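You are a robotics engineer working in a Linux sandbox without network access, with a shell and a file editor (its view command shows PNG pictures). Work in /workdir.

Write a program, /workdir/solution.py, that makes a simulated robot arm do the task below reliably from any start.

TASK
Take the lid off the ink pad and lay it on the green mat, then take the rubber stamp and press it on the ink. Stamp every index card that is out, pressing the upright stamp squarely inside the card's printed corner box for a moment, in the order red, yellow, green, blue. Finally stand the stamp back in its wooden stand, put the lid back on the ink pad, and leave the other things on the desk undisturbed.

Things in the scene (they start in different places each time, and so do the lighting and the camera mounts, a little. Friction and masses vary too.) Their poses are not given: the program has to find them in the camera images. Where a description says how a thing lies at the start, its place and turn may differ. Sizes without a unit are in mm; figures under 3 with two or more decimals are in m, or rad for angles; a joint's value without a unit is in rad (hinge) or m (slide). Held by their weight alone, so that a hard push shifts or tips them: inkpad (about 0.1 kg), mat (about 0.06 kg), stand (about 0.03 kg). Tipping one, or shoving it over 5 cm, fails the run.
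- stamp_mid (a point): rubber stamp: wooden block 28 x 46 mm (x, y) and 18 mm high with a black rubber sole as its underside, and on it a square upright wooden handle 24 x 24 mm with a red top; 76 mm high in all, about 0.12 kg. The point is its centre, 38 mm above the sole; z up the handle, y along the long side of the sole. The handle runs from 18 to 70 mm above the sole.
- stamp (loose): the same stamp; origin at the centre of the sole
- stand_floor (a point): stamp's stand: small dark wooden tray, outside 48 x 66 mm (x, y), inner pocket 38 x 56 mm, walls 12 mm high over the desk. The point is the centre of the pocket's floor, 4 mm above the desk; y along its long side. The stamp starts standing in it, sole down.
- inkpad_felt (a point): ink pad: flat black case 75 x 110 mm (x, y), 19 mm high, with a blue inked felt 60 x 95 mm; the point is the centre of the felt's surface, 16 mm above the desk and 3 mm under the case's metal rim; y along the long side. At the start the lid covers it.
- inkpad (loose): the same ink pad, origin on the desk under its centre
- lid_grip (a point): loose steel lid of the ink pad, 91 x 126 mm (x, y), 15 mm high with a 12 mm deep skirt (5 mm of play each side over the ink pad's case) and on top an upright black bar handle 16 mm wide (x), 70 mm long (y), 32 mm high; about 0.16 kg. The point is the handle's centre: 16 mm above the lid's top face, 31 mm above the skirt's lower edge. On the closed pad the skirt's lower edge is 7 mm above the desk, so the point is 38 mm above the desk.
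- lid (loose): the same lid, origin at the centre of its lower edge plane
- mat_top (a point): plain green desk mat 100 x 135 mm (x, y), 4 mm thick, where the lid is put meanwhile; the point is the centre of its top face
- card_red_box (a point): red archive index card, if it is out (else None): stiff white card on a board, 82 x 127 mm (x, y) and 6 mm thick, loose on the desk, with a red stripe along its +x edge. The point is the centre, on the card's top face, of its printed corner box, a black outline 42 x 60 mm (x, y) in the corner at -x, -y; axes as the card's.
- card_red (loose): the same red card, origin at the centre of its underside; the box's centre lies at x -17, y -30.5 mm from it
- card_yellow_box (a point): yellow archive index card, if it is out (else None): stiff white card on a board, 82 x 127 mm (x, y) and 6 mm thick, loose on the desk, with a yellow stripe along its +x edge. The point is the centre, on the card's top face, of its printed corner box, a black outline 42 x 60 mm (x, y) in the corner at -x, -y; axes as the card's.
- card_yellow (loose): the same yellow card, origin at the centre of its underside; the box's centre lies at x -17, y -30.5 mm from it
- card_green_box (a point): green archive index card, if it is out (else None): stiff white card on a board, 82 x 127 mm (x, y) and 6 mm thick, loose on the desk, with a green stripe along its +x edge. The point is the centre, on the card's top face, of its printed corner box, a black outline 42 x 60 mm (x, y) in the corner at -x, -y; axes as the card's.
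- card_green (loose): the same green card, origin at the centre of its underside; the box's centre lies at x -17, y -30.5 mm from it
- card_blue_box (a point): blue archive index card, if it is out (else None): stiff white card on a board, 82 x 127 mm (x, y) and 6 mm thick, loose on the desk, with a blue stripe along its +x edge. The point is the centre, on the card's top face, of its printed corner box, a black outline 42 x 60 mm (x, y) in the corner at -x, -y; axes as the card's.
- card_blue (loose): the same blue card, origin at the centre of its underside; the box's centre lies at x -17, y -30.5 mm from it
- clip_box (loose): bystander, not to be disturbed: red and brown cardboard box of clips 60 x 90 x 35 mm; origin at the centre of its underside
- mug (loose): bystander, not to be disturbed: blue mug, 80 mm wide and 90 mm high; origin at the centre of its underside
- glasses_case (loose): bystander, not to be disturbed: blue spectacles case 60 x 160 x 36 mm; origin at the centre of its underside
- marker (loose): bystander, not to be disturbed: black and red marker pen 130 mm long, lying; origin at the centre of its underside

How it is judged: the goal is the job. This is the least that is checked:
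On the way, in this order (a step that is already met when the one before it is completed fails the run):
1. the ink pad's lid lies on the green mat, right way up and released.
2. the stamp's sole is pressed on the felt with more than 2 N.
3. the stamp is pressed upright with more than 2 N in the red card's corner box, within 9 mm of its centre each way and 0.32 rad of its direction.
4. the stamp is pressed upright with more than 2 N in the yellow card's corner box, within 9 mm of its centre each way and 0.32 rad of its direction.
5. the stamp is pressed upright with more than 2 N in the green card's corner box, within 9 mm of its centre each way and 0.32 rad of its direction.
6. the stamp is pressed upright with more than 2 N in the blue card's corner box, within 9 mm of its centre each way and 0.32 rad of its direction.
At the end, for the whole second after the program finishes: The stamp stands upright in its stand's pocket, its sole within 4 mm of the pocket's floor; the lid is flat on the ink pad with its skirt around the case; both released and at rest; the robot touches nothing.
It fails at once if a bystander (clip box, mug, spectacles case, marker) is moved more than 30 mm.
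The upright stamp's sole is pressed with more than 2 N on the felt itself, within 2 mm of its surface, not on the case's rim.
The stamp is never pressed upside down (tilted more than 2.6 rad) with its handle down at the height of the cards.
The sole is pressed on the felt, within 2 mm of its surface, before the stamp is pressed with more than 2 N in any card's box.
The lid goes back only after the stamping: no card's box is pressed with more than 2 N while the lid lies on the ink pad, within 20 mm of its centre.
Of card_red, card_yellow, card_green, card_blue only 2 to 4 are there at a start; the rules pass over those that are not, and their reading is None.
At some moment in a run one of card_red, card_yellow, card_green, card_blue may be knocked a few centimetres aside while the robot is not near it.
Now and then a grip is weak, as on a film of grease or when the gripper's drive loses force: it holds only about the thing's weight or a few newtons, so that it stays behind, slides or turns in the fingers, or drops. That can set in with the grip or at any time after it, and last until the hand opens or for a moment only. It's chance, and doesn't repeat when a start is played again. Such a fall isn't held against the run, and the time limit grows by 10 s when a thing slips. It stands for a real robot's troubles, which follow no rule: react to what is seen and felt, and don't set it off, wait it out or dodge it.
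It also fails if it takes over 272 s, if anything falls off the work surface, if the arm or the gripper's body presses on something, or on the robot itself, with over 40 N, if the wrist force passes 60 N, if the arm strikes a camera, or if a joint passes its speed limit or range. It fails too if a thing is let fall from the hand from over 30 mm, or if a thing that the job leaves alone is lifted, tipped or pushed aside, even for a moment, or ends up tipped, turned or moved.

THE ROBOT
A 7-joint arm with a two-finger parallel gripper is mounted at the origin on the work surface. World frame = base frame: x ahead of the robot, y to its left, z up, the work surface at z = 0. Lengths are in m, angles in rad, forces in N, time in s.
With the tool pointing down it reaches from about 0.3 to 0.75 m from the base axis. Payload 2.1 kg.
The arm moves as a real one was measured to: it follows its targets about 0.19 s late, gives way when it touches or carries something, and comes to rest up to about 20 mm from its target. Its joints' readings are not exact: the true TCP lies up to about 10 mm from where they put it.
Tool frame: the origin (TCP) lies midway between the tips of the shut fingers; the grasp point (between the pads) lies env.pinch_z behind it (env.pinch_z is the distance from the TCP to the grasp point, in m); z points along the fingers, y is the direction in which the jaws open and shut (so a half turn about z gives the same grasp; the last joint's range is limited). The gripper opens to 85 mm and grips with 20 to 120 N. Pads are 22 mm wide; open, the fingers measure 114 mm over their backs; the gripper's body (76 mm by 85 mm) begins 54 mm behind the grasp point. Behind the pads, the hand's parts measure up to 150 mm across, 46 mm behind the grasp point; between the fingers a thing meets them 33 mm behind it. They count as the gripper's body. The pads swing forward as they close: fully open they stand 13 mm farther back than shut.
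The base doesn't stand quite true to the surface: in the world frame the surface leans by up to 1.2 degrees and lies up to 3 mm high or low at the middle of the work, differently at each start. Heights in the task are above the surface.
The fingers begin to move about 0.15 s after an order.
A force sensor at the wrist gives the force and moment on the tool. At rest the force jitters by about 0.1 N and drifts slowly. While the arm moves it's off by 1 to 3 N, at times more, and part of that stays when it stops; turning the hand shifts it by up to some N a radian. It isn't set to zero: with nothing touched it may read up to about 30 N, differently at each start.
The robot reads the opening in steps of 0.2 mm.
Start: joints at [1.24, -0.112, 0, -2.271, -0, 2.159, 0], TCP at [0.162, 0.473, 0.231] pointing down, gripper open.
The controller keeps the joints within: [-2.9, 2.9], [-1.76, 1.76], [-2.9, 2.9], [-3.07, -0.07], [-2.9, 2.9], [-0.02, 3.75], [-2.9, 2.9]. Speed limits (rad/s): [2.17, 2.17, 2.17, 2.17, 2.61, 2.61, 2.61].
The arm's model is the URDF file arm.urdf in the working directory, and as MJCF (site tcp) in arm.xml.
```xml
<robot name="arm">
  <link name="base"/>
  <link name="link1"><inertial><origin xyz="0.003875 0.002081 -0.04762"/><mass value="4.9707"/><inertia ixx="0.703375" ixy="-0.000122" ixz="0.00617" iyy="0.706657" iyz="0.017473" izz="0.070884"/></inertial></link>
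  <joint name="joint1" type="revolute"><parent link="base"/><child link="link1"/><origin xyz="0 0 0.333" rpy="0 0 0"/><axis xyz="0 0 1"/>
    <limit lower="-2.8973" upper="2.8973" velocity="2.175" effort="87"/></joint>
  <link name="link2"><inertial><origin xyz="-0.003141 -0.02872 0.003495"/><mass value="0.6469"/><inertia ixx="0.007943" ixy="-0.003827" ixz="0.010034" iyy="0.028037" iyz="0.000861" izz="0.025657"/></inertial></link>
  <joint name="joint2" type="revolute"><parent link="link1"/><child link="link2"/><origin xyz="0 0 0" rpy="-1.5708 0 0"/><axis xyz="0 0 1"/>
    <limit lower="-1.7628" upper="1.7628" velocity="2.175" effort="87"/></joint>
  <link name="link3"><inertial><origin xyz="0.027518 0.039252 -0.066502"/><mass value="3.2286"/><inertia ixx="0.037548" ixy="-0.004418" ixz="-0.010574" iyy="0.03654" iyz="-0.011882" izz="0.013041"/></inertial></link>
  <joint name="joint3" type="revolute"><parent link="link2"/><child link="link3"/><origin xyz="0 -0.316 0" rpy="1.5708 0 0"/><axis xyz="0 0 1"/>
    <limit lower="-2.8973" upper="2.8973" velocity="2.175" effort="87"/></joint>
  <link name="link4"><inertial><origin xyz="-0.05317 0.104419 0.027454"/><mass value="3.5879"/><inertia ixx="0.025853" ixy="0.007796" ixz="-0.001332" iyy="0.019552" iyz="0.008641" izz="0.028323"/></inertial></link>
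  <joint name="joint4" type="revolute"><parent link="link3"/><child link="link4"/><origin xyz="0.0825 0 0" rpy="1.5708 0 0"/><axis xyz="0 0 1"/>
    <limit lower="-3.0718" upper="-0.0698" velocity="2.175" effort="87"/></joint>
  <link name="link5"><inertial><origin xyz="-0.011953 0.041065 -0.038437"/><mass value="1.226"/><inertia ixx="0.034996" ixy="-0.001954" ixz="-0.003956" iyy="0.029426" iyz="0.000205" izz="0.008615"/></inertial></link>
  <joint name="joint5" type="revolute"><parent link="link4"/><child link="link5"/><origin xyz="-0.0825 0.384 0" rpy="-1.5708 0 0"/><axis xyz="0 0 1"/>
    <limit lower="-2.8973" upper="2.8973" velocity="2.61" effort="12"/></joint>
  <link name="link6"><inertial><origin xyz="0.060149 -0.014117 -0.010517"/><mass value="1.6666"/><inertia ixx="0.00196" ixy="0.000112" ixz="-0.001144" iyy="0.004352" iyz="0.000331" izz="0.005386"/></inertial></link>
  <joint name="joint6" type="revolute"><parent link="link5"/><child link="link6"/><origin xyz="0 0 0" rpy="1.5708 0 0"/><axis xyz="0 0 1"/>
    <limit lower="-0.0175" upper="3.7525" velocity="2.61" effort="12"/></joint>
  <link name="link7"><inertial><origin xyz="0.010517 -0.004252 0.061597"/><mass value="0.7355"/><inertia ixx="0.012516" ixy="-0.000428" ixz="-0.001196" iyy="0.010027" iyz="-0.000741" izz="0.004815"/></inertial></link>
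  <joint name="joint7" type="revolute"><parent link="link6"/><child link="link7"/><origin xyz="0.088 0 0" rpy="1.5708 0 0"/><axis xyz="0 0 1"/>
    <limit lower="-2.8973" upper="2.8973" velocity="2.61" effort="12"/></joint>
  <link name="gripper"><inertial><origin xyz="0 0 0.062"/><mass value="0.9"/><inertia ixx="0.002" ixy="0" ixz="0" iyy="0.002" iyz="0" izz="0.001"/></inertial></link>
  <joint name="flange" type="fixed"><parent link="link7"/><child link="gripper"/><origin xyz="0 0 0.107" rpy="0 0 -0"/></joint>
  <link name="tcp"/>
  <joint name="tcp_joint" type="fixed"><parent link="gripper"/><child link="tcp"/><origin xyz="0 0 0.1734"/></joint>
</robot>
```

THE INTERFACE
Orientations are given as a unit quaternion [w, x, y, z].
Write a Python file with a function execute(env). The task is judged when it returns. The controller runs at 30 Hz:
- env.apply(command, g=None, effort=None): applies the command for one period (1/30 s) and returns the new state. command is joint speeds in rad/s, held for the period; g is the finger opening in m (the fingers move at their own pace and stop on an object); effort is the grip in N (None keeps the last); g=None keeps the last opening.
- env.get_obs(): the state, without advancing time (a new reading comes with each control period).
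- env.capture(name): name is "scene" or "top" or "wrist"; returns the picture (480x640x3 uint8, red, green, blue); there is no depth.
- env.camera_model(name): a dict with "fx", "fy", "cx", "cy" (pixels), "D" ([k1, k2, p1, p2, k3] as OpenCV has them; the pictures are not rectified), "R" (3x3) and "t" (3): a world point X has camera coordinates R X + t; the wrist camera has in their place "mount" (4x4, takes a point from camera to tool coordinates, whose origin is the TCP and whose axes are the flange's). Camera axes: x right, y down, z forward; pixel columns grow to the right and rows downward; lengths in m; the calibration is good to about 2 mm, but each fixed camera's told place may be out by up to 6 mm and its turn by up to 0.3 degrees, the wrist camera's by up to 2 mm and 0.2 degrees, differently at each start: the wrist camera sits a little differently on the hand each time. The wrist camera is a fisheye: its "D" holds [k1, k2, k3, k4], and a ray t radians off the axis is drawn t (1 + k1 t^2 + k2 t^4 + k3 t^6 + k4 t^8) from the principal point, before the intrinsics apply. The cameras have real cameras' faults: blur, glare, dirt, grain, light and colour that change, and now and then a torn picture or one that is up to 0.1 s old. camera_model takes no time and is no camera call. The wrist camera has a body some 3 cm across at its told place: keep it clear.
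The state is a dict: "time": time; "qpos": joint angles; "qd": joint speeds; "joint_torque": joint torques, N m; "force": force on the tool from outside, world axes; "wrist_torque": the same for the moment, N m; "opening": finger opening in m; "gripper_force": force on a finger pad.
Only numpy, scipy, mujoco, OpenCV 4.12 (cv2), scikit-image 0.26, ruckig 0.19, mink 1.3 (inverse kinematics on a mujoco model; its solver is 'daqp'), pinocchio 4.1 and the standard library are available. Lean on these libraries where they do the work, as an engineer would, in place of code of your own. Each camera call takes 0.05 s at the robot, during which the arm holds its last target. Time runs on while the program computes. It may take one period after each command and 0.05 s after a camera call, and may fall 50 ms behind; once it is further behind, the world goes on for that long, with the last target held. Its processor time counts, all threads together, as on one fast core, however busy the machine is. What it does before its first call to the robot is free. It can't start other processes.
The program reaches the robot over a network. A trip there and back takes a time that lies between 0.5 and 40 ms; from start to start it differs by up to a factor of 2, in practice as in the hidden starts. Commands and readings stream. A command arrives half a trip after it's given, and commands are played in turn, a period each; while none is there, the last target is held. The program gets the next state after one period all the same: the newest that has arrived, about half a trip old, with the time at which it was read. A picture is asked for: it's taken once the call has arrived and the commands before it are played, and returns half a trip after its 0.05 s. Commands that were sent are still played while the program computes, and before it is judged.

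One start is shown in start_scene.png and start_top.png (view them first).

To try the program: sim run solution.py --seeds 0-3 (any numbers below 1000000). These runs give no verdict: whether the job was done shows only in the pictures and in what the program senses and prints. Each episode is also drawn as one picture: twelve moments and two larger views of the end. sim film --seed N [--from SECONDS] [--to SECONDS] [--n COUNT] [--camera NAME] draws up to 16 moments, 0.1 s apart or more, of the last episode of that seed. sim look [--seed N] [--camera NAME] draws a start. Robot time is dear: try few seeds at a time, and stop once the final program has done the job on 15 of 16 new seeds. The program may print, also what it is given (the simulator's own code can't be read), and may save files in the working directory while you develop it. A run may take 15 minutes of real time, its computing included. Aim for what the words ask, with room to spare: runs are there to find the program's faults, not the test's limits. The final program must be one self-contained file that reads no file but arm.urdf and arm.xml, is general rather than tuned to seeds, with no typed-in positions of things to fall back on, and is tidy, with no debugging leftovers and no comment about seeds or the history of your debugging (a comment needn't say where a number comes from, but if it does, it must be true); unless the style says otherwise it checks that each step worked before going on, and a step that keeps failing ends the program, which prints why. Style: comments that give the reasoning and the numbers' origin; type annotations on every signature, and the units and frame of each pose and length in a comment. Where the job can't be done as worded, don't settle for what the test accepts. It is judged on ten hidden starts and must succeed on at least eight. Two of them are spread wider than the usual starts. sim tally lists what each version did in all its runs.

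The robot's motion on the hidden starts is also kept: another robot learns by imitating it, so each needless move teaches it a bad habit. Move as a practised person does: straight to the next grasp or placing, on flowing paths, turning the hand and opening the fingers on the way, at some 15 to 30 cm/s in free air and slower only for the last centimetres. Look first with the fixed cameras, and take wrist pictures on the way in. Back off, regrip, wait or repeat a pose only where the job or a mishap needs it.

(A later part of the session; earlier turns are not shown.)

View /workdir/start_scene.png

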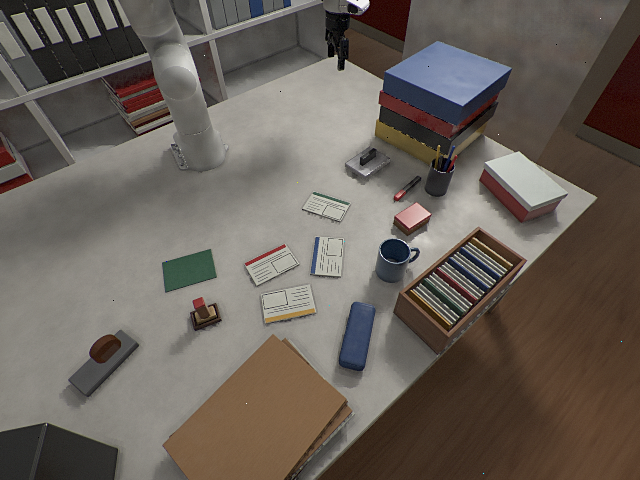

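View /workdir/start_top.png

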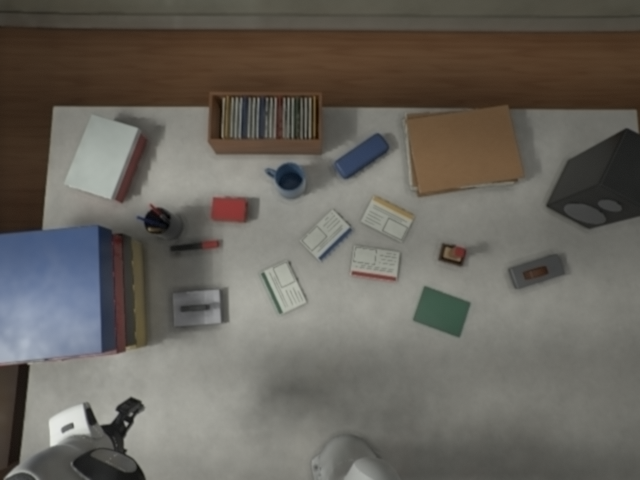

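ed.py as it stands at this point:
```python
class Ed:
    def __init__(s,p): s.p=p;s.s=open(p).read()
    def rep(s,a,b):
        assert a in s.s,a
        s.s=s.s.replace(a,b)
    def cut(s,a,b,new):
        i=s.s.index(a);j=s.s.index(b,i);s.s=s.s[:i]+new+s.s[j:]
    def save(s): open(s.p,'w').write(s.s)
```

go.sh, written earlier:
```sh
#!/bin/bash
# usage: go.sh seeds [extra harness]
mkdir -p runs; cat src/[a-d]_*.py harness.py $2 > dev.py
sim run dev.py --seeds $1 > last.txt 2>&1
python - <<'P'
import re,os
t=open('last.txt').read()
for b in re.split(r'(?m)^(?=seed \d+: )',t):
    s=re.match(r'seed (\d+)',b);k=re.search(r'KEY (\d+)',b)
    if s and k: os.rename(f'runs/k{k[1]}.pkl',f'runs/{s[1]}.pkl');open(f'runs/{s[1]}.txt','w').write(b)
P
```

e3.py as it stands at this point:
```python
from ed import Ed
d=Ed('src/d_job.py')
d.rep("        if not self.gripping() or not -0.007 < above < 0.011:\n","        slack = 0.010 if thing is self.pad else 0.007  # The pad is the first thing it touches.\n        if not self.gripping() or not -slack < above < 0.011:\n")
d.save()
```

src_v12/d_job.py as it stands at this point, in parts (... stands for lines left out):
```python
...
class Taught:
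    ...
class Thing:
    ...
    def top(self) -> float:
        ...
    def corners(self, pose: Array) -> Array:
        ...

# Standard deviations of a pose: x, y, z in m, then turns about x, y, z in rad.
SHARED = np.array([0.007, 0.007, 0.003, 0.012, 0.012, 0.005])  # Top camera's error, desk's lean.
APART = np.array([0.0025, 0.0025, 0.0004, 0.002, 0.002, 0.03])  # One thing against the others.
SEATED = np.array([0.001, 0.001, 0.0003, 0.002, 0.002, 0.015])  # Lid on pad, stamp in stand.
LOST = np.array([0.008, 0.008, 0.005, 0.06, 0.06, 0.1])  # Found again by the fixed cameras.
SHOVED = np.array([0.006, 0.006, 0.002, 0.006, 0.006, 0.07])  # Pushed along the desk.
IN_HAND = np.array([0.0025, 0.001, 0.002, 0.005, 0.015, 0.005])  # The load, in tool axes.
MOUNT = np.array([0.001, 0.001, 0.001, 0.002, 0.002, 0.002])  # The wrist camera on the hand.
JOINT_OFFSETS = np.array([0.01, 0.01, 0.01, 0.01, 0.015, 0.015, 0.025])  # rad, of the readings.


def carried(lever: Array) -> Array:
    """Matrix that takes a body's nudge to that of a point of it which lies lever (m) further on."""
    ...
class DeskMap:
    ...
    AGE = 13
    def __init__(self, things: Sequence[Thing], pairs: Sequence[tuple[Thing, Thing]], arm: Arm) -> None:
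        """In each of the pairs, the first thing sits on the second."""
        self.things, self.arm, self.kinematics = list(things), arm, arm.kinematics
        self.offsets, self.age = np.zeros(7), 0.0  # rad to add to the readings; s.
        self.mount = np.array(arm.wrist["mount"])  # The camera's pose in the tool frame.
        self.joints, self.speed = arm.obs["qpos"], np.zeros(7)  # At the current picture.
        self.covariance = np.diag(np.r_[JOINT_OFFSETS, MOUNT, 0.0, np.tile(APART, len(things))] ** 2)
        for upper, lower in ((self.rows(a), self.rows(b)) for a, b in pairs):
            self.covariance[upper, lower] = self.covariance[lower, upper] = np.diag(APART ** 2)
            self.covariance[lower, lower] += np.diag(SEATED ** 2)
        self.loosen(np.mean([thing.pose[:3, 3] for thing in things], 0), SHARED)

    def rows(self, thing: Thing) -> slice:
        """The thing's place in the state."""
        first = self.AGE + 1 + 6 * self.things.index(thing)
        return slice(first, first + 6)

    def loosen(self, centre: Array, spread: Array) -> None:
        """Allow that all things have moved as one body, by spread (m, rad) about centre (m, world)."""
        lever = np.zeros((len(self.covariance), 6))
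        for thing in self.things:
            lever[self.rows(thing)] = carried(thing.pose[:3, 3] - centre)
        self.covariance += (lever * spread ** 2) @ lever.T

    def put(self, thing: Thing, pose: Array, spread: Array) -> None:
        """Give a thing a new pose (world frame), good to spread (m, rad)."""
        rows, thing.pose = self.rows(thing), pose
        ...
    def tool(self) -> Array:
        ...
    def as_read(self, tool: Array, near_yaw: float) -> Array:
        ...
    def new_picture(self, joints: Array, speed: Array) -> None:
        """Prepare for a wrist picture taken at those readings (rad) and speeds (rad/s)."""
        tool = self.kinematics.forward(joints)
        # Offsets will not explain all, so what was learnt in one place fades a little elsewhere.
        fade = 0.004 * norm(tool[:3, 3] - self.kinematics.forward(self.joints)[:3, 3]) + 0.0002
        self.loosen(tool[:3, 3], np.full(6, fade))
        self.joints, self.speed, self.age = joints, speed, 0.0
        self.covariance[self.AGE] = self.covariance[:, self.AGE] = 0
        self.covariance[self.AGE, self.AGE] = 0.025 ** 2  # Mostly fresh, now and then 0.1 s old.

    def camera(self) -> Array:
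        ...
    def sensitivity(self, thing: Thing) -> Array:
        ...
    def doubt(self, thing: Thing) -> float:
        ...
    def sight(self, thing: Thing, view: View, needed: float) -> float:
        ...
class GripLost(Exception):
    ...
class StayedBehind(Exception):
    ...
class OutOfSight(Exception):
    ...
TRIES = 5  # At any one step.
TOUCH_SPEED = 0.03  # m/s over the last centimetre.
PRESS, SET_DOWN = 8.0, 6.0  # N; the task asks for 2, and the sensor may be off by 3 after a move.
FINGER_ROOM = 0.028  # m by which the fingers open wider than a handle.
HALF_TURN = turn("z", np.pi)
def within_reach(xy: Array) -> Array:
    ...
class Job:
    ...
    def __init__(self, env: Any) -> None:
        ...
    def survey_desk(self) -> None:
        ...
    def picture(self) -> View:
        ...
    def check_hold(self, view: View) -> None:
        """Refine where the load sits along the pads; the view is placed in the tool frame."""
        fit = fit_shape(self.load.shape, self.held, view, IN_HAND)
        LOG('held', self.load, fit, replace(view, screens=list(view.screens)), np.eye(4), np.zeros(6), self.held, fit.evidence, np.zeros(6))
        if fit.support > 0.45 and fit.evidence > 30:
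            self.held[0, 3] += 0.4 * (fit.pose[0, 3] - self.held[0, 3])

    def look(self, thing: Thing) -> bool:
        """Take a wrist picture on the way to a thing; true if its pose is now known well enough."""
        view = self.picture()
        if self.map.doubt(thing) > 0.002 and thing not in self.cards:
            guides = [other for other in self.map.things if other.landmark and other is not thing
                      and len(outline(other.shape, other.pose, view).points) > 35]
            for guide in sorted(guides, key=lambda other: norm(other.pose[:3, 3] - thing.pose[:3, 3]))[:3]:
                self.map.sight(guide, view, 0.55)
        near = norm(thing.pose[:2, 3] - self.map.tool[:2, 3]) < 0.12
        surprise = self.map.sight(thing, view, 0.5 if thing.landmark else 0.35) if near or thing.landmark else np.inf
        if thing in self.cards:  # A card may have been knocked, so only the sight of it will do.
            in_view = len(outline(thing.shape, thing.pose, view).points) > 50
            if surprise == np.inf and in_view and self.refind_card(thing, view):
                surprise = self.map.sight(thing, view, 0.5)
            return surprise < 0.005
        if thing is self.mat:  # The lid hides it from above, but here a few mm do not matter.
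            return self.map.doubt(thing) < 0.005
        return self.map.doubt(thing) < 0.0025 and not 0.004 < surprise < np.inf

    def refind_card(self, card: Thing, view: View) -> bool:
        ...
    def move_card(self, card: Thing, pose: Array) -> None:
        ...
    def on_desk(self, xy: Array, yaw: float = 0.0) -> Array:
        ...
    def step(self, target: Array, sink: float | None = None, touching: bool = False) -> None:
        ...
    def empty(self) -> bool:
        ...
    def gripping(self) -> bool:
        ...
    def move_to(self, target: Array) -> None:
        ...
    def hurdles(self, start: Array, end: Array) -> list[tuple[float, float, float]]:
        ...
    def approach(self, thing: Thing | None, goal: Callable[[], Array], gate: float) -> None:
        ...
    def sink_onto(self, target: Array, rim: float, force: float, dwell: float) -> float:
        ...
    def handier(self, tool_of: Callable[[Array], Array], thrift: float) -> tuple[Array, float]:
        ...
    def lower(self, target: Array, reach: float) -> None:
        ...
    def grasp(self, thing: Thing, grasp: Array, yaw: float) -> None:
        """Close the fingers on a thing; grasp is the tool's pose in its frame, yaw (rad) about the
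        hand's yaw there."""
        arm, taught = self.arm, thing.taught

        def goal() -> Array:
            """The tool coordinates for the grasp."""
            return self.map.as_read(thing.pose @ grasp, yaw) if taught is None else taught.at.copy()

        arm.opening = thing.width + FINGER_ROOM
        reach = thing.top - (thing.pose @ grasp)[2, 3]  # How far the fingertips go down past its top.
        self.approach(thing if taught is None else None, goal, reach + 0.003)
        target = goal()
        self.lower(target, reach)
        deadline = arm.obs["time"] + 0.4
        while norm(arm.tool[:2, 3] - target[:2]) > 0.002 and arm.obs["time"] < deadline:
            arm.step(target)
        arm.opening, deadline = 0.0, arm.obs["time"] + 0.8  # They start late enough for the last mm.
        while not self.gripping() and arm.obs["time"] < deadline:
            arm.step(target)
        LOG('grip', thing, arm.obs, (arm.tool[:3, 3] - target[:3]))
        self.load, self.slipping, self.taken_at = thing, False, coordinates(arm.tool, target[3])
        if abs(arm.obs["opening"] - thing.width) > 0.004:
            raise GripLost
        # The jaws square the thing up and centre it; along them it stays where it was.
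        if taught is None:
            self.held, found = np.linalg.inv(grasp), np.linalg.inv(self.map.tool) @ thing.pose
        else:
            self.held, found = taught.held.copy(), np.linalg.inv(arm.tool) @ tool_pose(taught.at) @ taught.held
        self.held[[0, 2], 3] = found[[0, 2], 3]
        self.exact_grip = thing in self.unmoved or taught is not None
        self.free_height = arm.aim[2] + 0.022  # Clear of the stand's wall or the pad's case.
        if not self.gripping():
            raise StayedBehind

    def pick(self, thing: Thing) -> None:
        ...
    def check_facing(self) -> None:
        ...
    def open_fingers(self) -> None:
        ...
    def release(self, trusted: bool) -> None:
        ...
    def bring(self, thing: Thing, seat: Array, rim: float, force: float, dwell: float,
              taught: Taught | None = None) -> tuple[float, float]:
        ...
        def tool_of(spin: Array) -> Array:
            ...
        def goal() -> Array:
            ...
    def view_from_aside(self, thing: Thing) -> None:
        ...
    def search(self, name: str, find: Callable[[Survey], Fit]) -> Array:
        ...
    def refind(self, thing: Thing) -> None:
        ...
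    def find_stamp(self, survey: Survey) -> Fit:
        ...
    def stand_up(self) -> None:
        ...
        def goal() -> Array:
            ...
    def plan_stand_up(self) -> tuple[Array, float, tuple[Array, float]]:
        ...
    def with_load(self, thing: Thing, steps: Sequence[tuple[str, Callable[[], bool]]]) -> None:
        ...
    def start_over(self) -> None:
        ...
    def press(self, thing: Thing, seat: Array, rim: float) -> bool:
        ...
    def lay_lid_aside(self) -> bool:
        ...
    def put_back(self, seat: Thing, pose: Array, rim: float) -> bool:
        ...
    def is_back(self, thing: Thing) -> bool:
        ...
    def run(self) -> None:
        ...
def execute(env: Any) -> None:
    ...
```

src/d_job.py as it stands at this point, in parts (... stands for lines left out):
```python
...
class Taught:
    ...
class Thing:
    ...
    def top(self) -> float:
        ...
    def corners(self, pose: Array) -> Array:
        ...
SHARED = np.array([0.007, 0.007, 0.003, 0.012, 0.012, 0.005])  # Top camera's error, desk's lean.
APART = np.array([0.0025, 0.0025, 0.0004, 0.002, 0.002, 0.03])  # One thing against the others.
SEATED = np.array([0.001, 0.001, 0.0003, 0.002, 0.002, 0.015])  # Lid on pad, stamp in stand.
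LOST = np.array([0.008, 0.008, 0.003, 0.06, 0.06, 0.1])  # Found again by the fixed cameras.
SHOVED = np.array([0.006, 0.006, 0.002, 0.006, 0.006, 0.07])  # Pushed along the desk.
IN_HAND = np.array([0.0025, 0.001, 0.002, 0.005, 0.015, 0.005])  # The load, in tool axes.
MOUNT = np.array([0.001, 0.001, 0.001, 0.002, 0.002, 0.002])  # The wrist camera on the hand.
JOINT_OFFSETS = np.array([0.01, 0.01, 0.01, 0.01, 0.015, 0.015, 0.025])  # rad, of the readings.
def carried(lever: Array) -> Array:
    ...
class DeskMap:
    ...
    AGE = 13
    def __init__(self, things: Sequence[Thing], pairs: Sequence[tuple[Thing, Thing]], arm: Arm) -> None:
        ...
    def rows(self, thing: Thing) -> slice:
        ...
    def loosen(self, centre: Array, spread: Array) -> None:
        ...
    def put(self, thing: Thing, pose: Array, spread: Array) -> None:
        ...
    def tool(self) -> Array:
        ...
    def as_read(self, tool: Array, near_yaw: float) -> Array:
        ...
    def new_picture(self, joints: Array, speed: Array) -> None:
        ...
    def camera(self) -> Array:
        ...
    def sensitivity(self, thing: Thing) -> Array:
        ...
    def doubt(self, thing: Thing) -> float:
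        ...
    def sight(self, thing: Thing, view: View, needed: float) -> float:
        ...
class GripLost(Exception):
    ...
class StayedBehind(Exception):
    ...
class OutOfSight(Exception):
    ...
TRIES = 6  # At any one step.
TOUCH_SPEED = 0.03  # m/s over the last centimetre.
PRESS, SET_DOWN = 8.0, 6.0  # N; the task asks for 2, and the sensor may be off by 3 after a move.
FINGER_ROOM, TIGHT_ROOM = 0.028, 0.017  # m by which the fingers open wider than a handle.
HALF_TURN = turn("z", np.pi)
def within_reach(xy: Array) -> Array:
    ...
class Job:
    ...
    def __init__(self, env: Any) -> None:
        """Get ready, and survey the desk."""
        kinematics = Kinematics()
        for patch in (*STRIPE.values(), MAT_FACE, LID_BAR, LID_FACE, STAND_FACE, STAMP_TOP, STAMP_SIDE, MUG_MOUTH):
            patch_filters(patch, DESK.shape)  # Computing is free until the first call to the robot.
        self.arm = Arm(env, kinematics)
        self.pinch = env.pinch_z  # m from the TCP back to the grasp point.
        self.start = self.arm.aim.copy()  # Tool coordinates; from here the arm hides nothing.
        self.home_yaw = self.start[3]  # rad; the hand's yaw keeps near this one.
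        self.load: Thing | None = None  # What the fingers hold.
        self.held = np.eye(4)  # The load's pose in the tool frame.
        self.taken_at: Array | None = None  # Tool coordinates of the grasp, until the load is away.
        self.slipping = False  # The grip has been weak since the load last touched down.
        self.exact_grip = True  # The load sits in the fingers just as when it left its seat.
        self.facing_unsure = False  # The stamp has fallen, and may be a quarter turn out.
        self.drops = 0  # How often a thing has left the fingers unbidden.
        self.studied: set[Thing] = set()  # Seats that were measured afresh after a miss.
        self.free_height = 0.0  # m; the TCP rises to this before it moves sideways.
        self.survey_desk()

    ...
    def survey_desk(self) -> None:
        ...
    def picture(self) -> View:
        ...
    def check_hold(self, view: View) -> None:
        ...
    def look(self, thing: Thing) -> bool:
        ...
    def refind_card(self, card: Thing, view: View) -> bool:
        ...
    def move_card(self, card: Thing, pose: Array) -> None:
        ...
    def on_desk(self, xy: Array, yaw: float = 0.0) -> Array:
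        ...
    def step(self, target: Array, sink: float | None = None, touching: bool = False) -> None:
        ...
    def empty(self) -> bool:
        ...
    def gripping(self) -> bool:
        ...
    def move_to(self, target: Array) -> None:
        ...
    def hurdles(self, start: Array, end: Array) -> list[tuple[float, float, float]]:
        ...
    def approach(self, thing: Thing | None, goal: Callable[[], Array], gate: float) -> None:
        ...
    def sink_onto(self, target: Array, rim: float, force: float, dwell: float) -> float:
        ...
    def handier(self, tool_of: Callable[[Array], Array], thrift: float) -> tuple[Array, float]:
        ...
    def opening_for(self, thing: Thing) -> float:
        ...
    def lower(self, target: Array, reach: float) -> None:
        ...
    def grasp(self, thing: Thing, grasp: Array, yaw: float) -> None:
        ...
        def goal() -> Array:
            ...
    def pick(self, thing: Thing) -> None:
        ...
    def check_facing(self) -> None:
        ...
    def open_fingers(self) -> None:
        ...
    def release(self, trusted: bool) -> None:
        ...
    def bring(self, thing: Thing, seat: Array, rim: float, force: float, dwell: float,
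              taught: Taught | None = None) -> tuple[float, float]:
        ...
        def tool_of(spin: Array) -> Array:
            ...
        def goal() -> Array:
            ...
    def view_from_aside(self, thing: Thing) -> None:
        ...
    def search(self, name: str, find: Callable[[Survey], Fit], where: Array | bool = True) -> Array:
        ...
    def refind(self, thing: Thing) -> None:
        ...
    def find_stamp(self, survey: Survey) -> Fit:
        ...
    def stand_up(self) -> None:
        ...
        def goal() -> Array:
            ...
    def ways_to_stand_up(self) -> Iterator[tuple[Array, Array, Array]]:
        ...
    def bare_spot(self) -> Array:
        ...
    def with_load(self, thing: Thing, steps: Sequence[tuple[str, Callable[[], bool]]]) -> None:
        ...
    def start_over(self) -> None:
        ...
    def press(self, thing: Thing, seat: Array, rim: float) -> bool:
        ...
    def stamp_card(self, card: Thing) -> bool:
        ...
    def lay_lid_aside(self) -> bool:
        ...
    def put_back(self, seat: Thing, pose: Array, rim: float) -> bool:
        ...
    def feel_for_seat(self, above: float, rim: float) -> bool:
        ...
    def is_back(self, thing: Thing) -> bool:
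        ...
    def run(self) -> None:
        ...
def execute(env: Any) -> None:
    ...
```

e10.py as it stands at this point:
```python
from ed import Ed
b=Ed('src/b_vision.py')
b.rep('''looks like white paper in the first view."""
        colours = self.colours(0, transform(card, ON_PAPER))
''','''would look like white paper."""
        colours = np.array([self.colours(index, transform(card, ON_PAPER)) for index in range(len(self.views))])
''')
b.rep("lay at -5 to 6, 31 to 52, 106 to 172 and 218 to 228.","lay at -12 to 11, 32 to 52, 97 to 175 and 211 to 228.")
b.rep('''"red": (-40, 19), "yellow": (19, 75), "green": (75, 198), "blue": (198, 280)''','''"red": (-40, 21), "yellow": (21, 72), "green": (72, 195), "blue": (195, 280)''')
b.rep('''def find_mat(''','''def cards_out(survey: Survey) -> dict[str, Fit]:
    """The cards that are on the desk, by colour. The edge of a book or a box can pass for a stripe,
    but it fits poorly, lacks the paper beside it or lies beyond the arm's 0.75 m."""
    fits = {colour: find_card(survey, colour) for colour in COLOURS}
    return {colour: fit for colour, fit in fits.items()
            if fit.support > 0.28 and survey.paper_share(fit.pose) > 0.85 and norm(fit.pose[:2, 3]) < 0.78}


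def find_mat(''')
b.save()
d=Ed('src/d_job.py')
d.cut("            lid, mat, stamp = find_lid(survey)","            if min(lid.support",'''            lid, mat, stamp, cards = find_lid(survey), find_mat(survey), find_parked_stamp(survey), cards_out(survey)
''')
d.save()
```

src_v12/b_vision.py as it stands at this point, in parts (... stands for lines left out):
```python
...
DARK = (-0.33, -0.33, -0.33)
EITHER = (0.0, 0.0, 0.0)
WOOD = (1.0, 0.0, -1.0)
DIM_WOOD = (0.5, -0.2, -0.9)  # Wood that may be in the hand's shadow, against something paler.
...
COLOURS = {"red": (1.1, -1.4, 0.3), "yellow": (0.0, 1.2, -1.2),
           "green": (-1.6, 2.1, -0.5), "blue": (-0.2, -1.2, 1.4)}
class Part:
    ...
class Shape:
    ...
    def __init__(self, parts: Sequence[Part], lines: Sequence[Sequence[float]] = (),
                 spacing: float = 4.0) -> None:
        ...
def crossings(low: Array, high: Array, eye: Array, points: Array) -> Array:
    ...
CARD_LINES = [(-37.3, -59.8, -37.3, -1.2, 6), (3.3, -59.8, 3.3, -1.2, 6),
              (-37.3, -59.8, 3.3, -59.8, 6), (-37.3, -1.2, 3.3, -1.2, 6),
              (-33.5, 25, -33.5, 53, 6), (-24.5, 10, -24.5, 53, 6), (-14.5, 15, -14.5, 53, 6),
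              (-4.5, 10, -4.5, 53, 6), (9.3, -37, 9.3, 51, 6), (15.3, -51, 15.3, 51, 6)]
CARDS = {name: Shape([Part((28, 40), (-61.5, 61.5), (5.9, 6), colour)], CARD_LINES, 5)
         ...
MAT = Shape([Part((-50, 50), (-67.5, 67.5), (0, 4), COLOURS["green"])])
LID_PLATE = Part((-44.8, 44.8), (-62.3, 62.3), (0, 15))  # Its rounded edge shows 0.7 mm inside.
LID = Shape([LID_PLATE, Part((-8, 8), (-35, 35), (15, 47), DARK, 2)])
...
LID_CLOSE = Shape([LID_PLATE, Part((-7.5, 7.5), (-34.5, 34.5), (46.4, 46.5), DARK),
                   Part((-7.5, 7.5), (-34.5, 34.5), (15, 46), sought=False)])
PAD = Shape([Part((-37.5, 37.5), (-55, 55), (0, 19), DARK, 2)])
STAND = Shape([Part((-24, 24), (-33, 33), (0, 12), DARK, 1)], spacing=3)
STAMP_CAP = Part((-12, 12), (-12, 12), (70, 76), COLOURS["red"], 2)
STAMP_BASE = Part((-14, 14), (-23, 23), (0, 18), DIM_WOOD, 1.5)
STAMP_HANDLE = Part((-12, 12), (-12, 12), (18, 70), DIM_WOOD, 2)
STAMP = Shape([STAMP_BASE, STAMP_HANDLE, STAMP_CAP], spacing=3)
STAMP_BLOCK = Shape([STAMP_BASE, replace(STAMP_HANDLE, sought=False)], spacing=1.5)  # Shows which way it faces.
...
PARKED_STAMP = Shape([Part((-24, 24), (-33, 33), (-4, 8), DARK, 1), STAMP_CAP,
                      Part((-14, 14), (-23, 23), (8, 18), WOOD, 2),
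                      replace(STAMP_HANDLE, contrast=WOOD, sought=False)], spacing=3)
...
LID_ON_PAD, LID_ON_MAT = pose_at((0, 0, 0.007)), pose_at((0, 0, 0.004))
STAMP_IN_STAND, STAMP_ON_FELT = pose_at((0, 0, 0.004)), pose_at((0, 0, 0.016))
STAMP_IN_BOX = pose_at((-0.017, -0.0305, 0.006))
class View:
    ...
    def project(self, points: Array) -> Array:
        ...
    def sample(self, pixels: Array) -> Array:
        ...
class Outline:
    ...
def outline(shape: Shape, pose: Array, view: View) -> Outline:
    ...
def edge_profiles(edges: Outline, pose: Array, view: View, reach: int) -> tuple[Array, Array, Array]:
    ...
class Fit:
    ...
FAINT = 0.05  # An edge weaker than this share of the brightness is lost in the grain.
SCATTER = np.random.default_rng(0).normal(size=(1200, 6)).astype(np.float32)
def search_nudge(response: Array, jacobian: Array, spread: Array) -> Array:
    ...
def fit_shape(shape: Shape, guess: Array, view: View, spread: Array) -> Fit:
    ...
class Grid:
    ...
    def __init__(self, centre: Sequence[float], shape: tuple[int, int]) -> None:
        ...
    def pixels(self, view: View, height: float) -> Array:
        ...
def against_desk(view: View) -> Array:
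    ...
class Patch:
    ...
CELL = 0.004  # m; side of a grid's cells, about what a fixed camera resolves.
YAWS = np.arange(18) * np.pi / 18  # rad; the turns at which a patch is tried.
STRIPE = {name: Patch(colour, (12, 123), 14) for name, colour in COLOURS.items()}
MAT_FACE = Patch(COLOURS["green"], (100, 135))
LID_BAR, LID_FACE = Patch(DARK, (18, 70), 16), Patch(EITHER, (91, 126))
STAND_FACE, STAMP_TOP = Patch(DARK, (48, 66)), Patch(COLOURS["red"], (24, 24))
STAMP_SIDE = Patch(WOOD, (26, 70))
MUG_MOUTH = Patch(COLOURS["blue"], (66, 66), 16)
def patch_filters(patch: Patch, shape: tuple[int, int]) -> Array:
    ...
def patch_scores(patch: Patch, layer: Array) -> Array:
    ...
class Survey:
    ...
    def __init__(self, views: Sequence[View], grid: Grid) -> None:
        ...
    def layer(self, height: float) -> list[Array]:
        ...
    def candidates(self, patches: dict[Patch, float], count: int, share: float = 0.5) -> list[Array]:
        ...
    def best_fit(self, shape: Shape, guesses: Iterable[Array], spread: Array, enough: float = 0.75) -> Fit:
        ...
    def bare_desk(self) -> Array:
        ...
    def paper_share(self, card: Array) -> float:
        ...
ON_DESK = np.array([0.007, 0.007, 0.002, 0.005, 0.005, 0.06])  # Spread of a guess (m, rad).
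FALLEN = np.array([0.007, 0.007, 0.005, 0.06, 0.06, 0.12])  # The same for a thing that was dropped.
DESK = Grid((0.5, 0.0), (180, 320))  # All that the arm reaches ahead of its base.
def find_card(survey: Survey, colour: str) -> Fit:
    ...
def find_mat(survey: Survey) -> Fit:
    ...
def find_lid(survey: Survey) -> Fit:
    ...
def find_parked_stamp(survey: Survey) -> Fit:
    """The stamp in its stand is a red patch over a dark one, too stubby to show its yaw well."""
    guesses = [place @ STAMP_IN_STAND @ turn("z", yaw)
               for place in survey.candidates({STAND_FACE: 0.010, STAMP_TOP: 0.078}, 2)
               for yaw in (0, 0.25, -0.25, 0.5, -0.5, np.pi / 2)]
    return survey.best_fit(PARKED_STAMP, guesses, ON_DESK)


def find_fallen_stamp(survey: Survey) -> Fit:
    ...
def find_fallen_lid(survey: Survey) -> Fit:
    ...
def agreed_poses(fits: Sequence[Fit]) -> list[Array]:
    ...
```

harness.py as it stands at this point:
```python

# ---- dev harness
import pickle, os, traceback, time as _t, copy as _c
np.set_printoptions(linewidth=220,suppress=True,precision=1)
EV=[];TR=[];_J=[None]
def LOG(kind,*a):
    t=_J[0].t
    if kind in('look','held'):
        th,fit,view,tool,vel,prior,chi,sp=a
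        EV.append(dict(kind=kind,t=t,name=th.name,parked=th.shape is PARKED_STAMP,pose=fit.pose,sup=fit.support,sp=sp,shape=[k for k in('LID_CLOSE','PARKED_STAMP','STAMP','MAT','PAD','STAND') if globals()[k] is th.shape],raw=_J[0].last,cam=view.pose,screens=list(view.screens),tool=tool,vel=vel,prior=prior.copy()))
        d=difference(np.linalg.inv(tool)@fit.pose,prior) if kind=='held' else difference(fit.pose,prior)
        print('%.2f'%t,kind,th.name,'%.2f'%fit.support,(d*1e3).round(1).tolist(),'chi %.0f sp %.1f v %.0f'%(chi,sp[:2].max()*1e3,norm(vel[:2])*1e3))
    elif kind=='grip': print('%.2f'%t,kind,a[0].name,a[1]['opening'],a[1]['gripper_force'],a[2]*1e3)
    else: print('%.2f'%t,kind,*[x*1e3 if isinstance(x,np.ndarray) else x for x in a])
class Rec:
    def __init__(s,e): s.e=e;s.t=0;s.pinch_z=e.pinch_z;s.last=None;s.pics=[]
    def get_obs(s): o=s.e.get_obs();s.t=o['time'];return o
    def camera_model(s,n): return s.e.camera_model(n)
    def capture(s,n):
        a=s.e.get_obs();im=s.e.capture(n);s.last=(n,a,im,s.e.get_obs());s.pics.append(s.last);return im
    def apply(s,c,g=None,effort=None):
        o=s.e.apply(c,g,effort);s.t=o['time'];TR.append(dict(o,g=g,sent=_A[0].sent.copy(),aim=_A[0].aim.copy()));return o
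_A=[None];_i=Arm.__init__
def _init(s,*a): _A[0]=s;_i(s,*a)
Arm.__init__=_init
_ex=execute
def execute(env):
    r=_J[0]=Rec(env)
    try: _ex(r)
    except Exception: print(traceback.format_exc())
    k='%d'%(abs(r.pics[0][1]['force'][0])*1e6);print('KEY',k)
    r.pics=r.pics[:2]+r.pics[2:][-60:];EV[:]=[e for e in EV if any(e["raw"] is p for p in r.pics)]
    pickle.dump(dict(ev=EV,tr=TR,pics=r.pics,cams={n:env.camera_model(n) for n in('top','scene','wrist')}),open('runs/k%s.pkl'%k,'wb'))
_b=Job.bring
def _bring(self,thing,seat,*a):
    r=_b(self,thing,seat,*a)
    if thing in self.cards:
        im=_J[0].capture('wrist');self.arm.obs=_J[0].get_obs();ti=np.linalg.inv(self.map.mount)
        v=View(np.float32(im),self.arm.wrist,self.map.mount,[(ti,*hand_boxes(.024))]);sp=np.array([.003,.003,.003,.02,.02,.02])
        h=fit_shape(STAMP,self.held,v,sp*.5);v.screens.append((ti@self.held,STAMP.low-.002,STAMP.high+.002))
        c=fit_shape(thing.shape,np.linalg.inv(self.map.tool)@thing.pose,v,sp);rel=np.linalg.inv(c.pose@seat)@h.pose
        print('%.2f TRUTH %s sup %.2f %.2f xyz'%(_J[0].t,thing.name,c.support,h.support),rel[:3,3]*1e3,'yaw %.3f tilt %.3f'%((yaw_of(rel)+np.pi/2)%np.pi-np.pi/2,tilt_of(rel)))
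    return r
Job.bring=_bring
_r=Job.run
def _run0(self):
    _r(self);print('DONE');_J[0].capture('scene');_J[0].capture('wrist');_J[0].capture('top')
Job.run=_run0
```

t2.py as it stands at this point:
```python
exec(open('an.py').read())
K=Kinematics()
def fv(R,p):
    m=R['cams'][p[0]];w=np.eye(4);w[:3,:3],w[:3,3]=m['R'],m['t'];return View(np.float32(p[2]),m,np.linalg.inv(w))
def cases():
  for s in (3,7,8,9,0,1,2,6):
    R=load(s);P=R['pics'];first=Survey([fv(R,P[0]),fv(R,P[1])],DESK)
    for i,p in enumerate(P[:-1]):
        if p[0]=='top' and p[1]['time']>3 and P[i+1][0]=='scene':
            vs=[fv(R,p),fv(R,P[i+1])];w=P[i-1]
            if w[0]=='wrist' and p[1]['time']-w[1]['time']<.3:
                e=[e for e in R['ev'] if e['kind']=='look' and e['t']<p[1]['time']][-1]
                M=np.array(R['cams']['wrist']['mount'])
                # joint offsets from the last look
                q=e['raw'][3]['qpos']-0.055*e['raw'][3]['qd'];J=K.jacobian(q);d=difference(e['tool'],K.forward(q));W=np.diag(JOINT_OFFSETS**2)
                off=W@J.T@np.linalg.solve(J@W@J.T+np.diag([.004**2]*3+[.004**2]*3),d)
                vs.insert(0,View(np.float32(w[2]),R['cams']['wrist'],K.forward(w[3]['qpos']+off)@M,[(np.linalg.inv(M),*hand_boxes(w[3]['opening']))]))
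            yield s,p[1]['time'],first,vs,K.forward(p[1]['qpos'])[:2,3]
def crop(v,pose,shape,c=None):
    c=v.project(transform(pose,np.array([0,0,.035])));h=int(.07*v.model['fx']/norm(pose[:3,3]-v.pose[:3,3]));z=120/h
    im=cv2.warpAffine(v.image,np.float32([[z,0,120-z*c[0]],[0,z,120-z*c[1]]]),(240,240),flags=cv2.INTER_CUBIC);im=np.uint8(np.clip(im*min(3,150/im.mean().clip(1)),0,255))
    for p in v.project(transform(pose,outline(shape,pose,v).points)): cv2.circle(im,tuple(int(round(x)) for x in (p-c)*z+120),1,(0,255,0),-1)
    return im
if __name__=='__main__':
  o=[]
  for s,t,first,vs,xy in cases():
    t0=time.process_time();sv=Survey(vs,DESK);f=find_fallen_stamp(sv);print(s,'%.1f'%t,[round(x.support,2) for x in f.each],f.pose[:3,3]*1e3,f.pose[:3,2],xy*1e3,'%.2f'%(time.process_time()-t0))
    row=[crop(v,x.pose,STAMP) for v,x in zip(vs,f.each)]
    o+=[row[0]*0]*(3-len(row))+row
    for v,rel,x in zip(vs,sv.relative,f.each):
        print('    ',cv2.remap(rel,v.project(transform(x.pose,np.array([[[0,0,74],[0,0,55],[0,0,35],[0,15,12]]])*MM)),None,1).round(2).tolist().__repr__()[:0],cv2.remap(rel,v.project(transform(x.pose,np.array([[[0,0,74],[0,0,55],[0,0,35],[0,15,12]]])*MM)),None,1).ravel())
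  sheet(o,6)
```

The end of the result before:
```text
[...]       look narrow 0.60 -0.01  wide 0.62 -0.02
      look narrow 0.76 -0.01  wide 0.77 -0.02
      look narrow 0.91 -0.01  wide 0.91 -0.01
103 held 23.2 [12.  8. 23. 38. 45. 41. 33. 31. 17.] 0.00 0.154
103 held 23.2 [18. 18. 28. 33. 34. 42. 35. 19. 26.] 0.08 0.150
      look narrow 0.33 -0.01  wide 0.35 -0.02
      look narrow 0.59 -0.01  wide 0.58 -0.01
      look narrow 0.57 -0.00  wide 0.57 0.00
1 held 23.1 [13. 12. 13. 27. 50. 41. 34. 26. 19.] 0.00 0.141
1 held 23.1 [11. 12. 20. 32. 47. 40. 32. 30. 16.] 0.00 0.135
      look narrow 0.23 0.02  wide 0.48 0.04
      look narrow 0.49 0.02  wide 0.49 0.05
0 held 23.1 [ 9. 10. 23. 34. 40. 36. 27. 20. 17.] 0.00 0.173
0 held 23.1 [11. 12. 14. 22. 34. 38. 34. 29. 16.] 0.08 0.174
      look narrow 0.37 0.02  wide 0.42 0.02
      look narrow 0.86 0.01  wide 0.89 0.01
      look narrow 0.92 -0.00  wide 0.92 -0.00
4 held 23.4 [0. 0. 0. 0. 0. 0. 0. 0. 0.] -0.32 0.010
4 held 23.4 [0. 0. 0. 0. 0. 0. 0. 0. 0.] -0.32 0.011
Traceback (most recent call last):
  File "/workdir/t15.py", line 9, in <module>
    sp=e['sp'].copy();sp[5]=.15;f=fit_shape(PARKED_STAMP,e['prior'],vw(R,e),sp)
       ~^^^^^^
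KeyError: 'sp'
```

```bash
cd /workdir && export OMP_NUM_THREADS=1; cat > e14.py <<'E'
from ed import Ed
d=Ed('src/d_job.py')
d.rep('''    def loosen(self, centre: Array, spread: Array) -> None:
        """Allow that all things have moved as one body, by spread (m, rad) about centre (m, world)."""
        lever = np.zeros((len(self.covariance), 6))
        for thing in self.things:
''','''    def loosen(self, things: Iterable[Thing], centre: Array, spread: Array) -> None:
        """Allow that those things have moved as one body, by spread (m, rad) about centre (m, world)."""
        lever = np.zeros((len(self.covariance), 6))
        for thing in things:
''')
d.rep("self.loosen(np.mean(","self.loosen(things, np.mean(")
d.rep("self.loosen(tool[:3, 3]","self.loosen(self.things, tool[:3, 3]")
d.rep("IN_HAND = np","TWISTED = np.array([0, 0, 0, 0, 0, 0.13])  # The fixed cameras can miss the stamp's yaw by 0.3.\nIN_HAND = np")
d.rep('''        surprise = self.map.sight(thing, view, 0.5 if thing.landmark''','''        if near and thing is self.stamp:  # Friction keeps the jaws from squaring it, so its yaw matters.
            self.map.loosen([thing, self.stand] if thing in self.unmoved else [thing], thing.pose[:3, 3], TWISTED)
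        surprise = self.map.sight(thing, view, 0.5 if thing.landmark''')
d.rep('''        """Refine where the load sits along the pads; the view is placed in the tool frame."""
''','''        """Refine how the load sits between the pads; the view is placed in the tool frame."""
        if self.load is self.stamp and not (self.skew_checked or self.facing_unsure):
            self.skew_checked = True
            # Held square, its handle reads 22 to 24 mm; held by two corners, about 26.
            if self.arm.obs["opening"] > 0.0245:
                options = [self.held @ turn("z", skew) for skew in (0, 0.2, -0.2)]
                self.held[:] = max(options, key=lambda held: fit_shape(STAMP_BLOCK, held, view, IN_HAND).evidence)
''')
d.rep("        self.drops = 0  #","        self.skew_checked = False  # Whether the present grip has been checked for being askew.\n        self.drops = 0  #")
d.rep("        # The jaws square the thing up and centre it; along them it stays where it was.\n","        # The jaws centre the thing between them; along the pads it stays where it was.\n")
d.rep("        self.exact_grip = thing in self.unmoved or taught is not None\n","        self.exact_grip, self.skew_checked = thing in self.unmoved or taught is not None, False\n")
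d.save()
b=Ed('src/b_vision.py')
b.rep("return survey.best_fit(PARKED_STAMP, guesses, ON_DESK)\n","return survey.best_fit(PARKED_STAMP, guesses, ON_DESK, enough=0.92)\n");b.save()
h=Ed('harness.py')
h.rep("h=fit_shape(STAMP,self.held,v,sp*.5)","h=fit_shape(STAMP,self.held,v,sp*np.r_[.5,.5,.5,.5,.5,7])");h.rep("print('%.2f TRUTH %s","print('%.2f TRUTH open %.1f %s");h.rep("%(_J[0].t,thing.name,c.support","%(_J[0].t,self.arm.obs['opening']*1e3,thing.name,c.support");h.save()
E
python e14.py; ./go.sh 409,203,308,5; grep -E 'seed|look stamp|TRUTH|grip stamp|Could|Stop|Trace|DONE|touch' last.txt | sed -E 's/([0-9]\.[0-9]{3})[0-9]+/\1/g' | cut -c1-130; sim tally | tail -2 | head -1; cat > t16.py <<'E'
exec(open('t2.py').read().split("if __name__")[0])
import re
o=[]
for s in sys.argv[1:]:
    R=load(s)
    for t in re.findall(r'([\d.]+) TRUTH',open(f'runs/{s}.txt').read())[:2]:
        p=min(R['pics'],key=lambda p:abs(p[3]['time']-float(t)));im=p[2][180:350,225:425];im=np.uint8(255*(im/255.)**(.45 if im.mean()<70 else 1));o.append(cv2.resize(im,None,fx=2.3,fy=2.3,interpolation=cv2.INTER_CUBIC))
sheet(o,4)
E
python t16.py 409 203 308 5
```

View /workdir/pics/a.png

```text
seed 409: ran (38.54 s, 0.56 s of it while the program computed)
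    7.09 touch 6.649 [0.5 0.2 5.8]
    10.13 look stamp 0.48 [2.6, -2.7, -1.3, 0.7, 0.6, 230.2] chi 4 sp 3.9 v 280
    10.55 look stamp 0.93 [0.0, 2.5, 0.8, -5.8, 3.5, 76.7] chi 1 sp 3.0 v 88
    11.72 grip stamp 0.023 59.558 [0.1 0.9 2.6]
    14.42 touch 8.663 [ 1.1 -0.2 -2.1]
    17.79 touch 8.594 [-0.3  0.5  0.5]
    17.84 TRUTH open 23.1 red card sup 1.00 0.36 xyz [ 0.6 -0.7  0.7] yaw 0.025 tilt 0.007
    20.15 touch 9.162 [-0.1 -0.   0.4]
    20.20 TRUTH open 23.1 yellow card sup 1.00 0.43 xyz [-2.1  1.2 -0. ] yaw -0.004 tilt 0.012
    22.87 touch 7.011 [-1.1 -1.   1.6]
    22.93 TRUTH open 23.1 blue card sup 1.00 0.93 xyz [1.  1.5 0. ] yaw 0.029 tilt 0.008
    26.32 touch 3.675 [ 2.3 -0.6 -0.1]
    36.19 touch 9.153 [ 0.3  0.8 -0.4]
    DONE
seed 203: ran (37.48 s, 0.55 s of it while the program computed)
    7.79 touch 6.237 [ 0.3 -0.1 -1. ]
    10.53 look stamp 0.78 [1.5, -5.4, -0.1, -4.9, -1.0, 193.7] chi 4 sp 4.1 v 280
    10.92 look stamp 0.76 [0.4, -0.3, 0.6, -0.9, -1.0, 0.8] chi 0 sp 3.0 v 103
    12.05 grip stamp 0.023 58.684 [ 1.  -0.1  1.3]
    16.62 touch 7.257 [-0.1 -0.6 -5.7]
    19.75 touch 8.488 [-0.   1.5  0.3]
    19.81 TRUTH open 23.2 red card sup 1.00 0.00 xyz [ 1.3  1.2 -0.4] yaw -0.017 tilt 0.004
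    22.14 touch 8.018 [ 1.   0.7 -0.1]
    22.19 TRUTH open 23.2 green card sup 1.00 0.48 xyz [-0.4 -0.3 -0.3] yaw -0.007 tilt 0.005
    26.05 touch 7.987 [0.1 0.2 1.3]
    26.10 TRUTH open 23.2 blue card sup 1.00 0.67 xyz [ 2.  -0.3  0.1] yaw 0.005 tilt 0.006
    28.63 touch 5.263 [ 0.7 -1.1 -0.1]
    35.13 touch 4.394 [ 1.2 -0.4 -0.4]
    DONE
seed 308: ran (35.83 s, 0.5 s of it while the program computed)
    6.70 touch 5.393 [-0.9 -0.5  1.4]
    9.05 look stamp 0.89 [1.0, -2.9, -2.1, 6.0, 2.0, 193.4] chi 3 sp 3.8 v 272
    9.37 look stamp 0.78 [0.5, 1.1, 0.2, 1.8, 5.7, 14.4] chi 0 sp 3.0 v 133
    10.57 grip stamp 0.023 58.692 [0.2 0.3 1.4]
    13.28 touch 9.688 [ 1.3  1.5 -3.2]
    16.41 touch 8.683 [-0.2 -1.  -0.8]
    16.46 TRUTH open 23.1 red card sup 1.00 0.14 xyz [-0.7  1.7  0. ] yaw -0.017 tilt 0.022
    19.33 touch 7.695 [-0.  -1.2  1. ]
    19.38 TRUTH open 23.1 yellow card sup 1.00 0.76 xyz [-0.4  0.7  1.3] yaw 0.029 tilt 0.011
    22.22 touch 9.055 [ 0.4 -0.2 -0.6]
    22.27 TRUTH open 23.1 green card sup 1.00 0.71 xyz [-2.5 -2.9  0.5] yaw -0.013 tilt 0.014
    25.67 touch 4.673 [ 1.6  0.4 -0.1]
    33.27 touch 6.327 [1.4 0.4 2. ]
    DONE
seed 5: ran (36.16 s, 0.38 s of it while the program computed)
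    8.54 touch 17.814 [2.3 0.3 5.2]
    9.89 look stamp 0.34 [-1.4, 2.6, -1.1, 2.6, 3.0, -8.3] chi 1 sp 4.1 v 268
    10.24 look stamp 0.55 [-2.1, 3.3, 0.4, -4.9, -2.4, 67.5] chi 1 sp 4.0 v 143
    11.31 grip stamp 0.023 58.868 [0.4 0.4 1.1]
    15.33 touch 8.761 [ 0.6  1.  -4.9]
    18.13 touch 8.413 [ 0.4 -1.2  0.4]
    18.19 TRUTH open 23.1 red card sup 0.90 0.42 xyz [-2.4 -2.  -0.8] yaw -0.005 tilt 0.005
    21.36 touch 7.003 [-1.1 -0.2  0.6]
    21.41 TRUTH open 23.1 yellow card sup 0.80 0.55 xyz [-2.3  1.8  1.9] yaw 0.001 tilt 0.020
    23.98 touch 9.022 [ 0.5 -0.6  0.3]
    24.03 TRUTH open 23.1 blue card sup 0.75 0.61 xyz [ 2.1 -0.9  1.1] yaw -0.002 tilt 0.004
    26.73 touch 5.932 [ 1.3 -0.3 -0.1]
    33.80 touch 5.520 [ 1.1  0.8 -0.2]
    DONE
seed 5 drawn, picture: /workdir/pics/film_189_5.png
seed 203 drawn, picture: /workdir/pics/film_189_203.png
seed 308 drawn, picture: /workdir/pics/film_189_308.png
seed 409 drawn, picture: /workdir/pics/film_189_409.png
version 27, dev.py: 1 runs, on seeds 409; peak wrist force 12 N, highest fall 0 mm, largest shift of a thing to be left alone 0 mm
```

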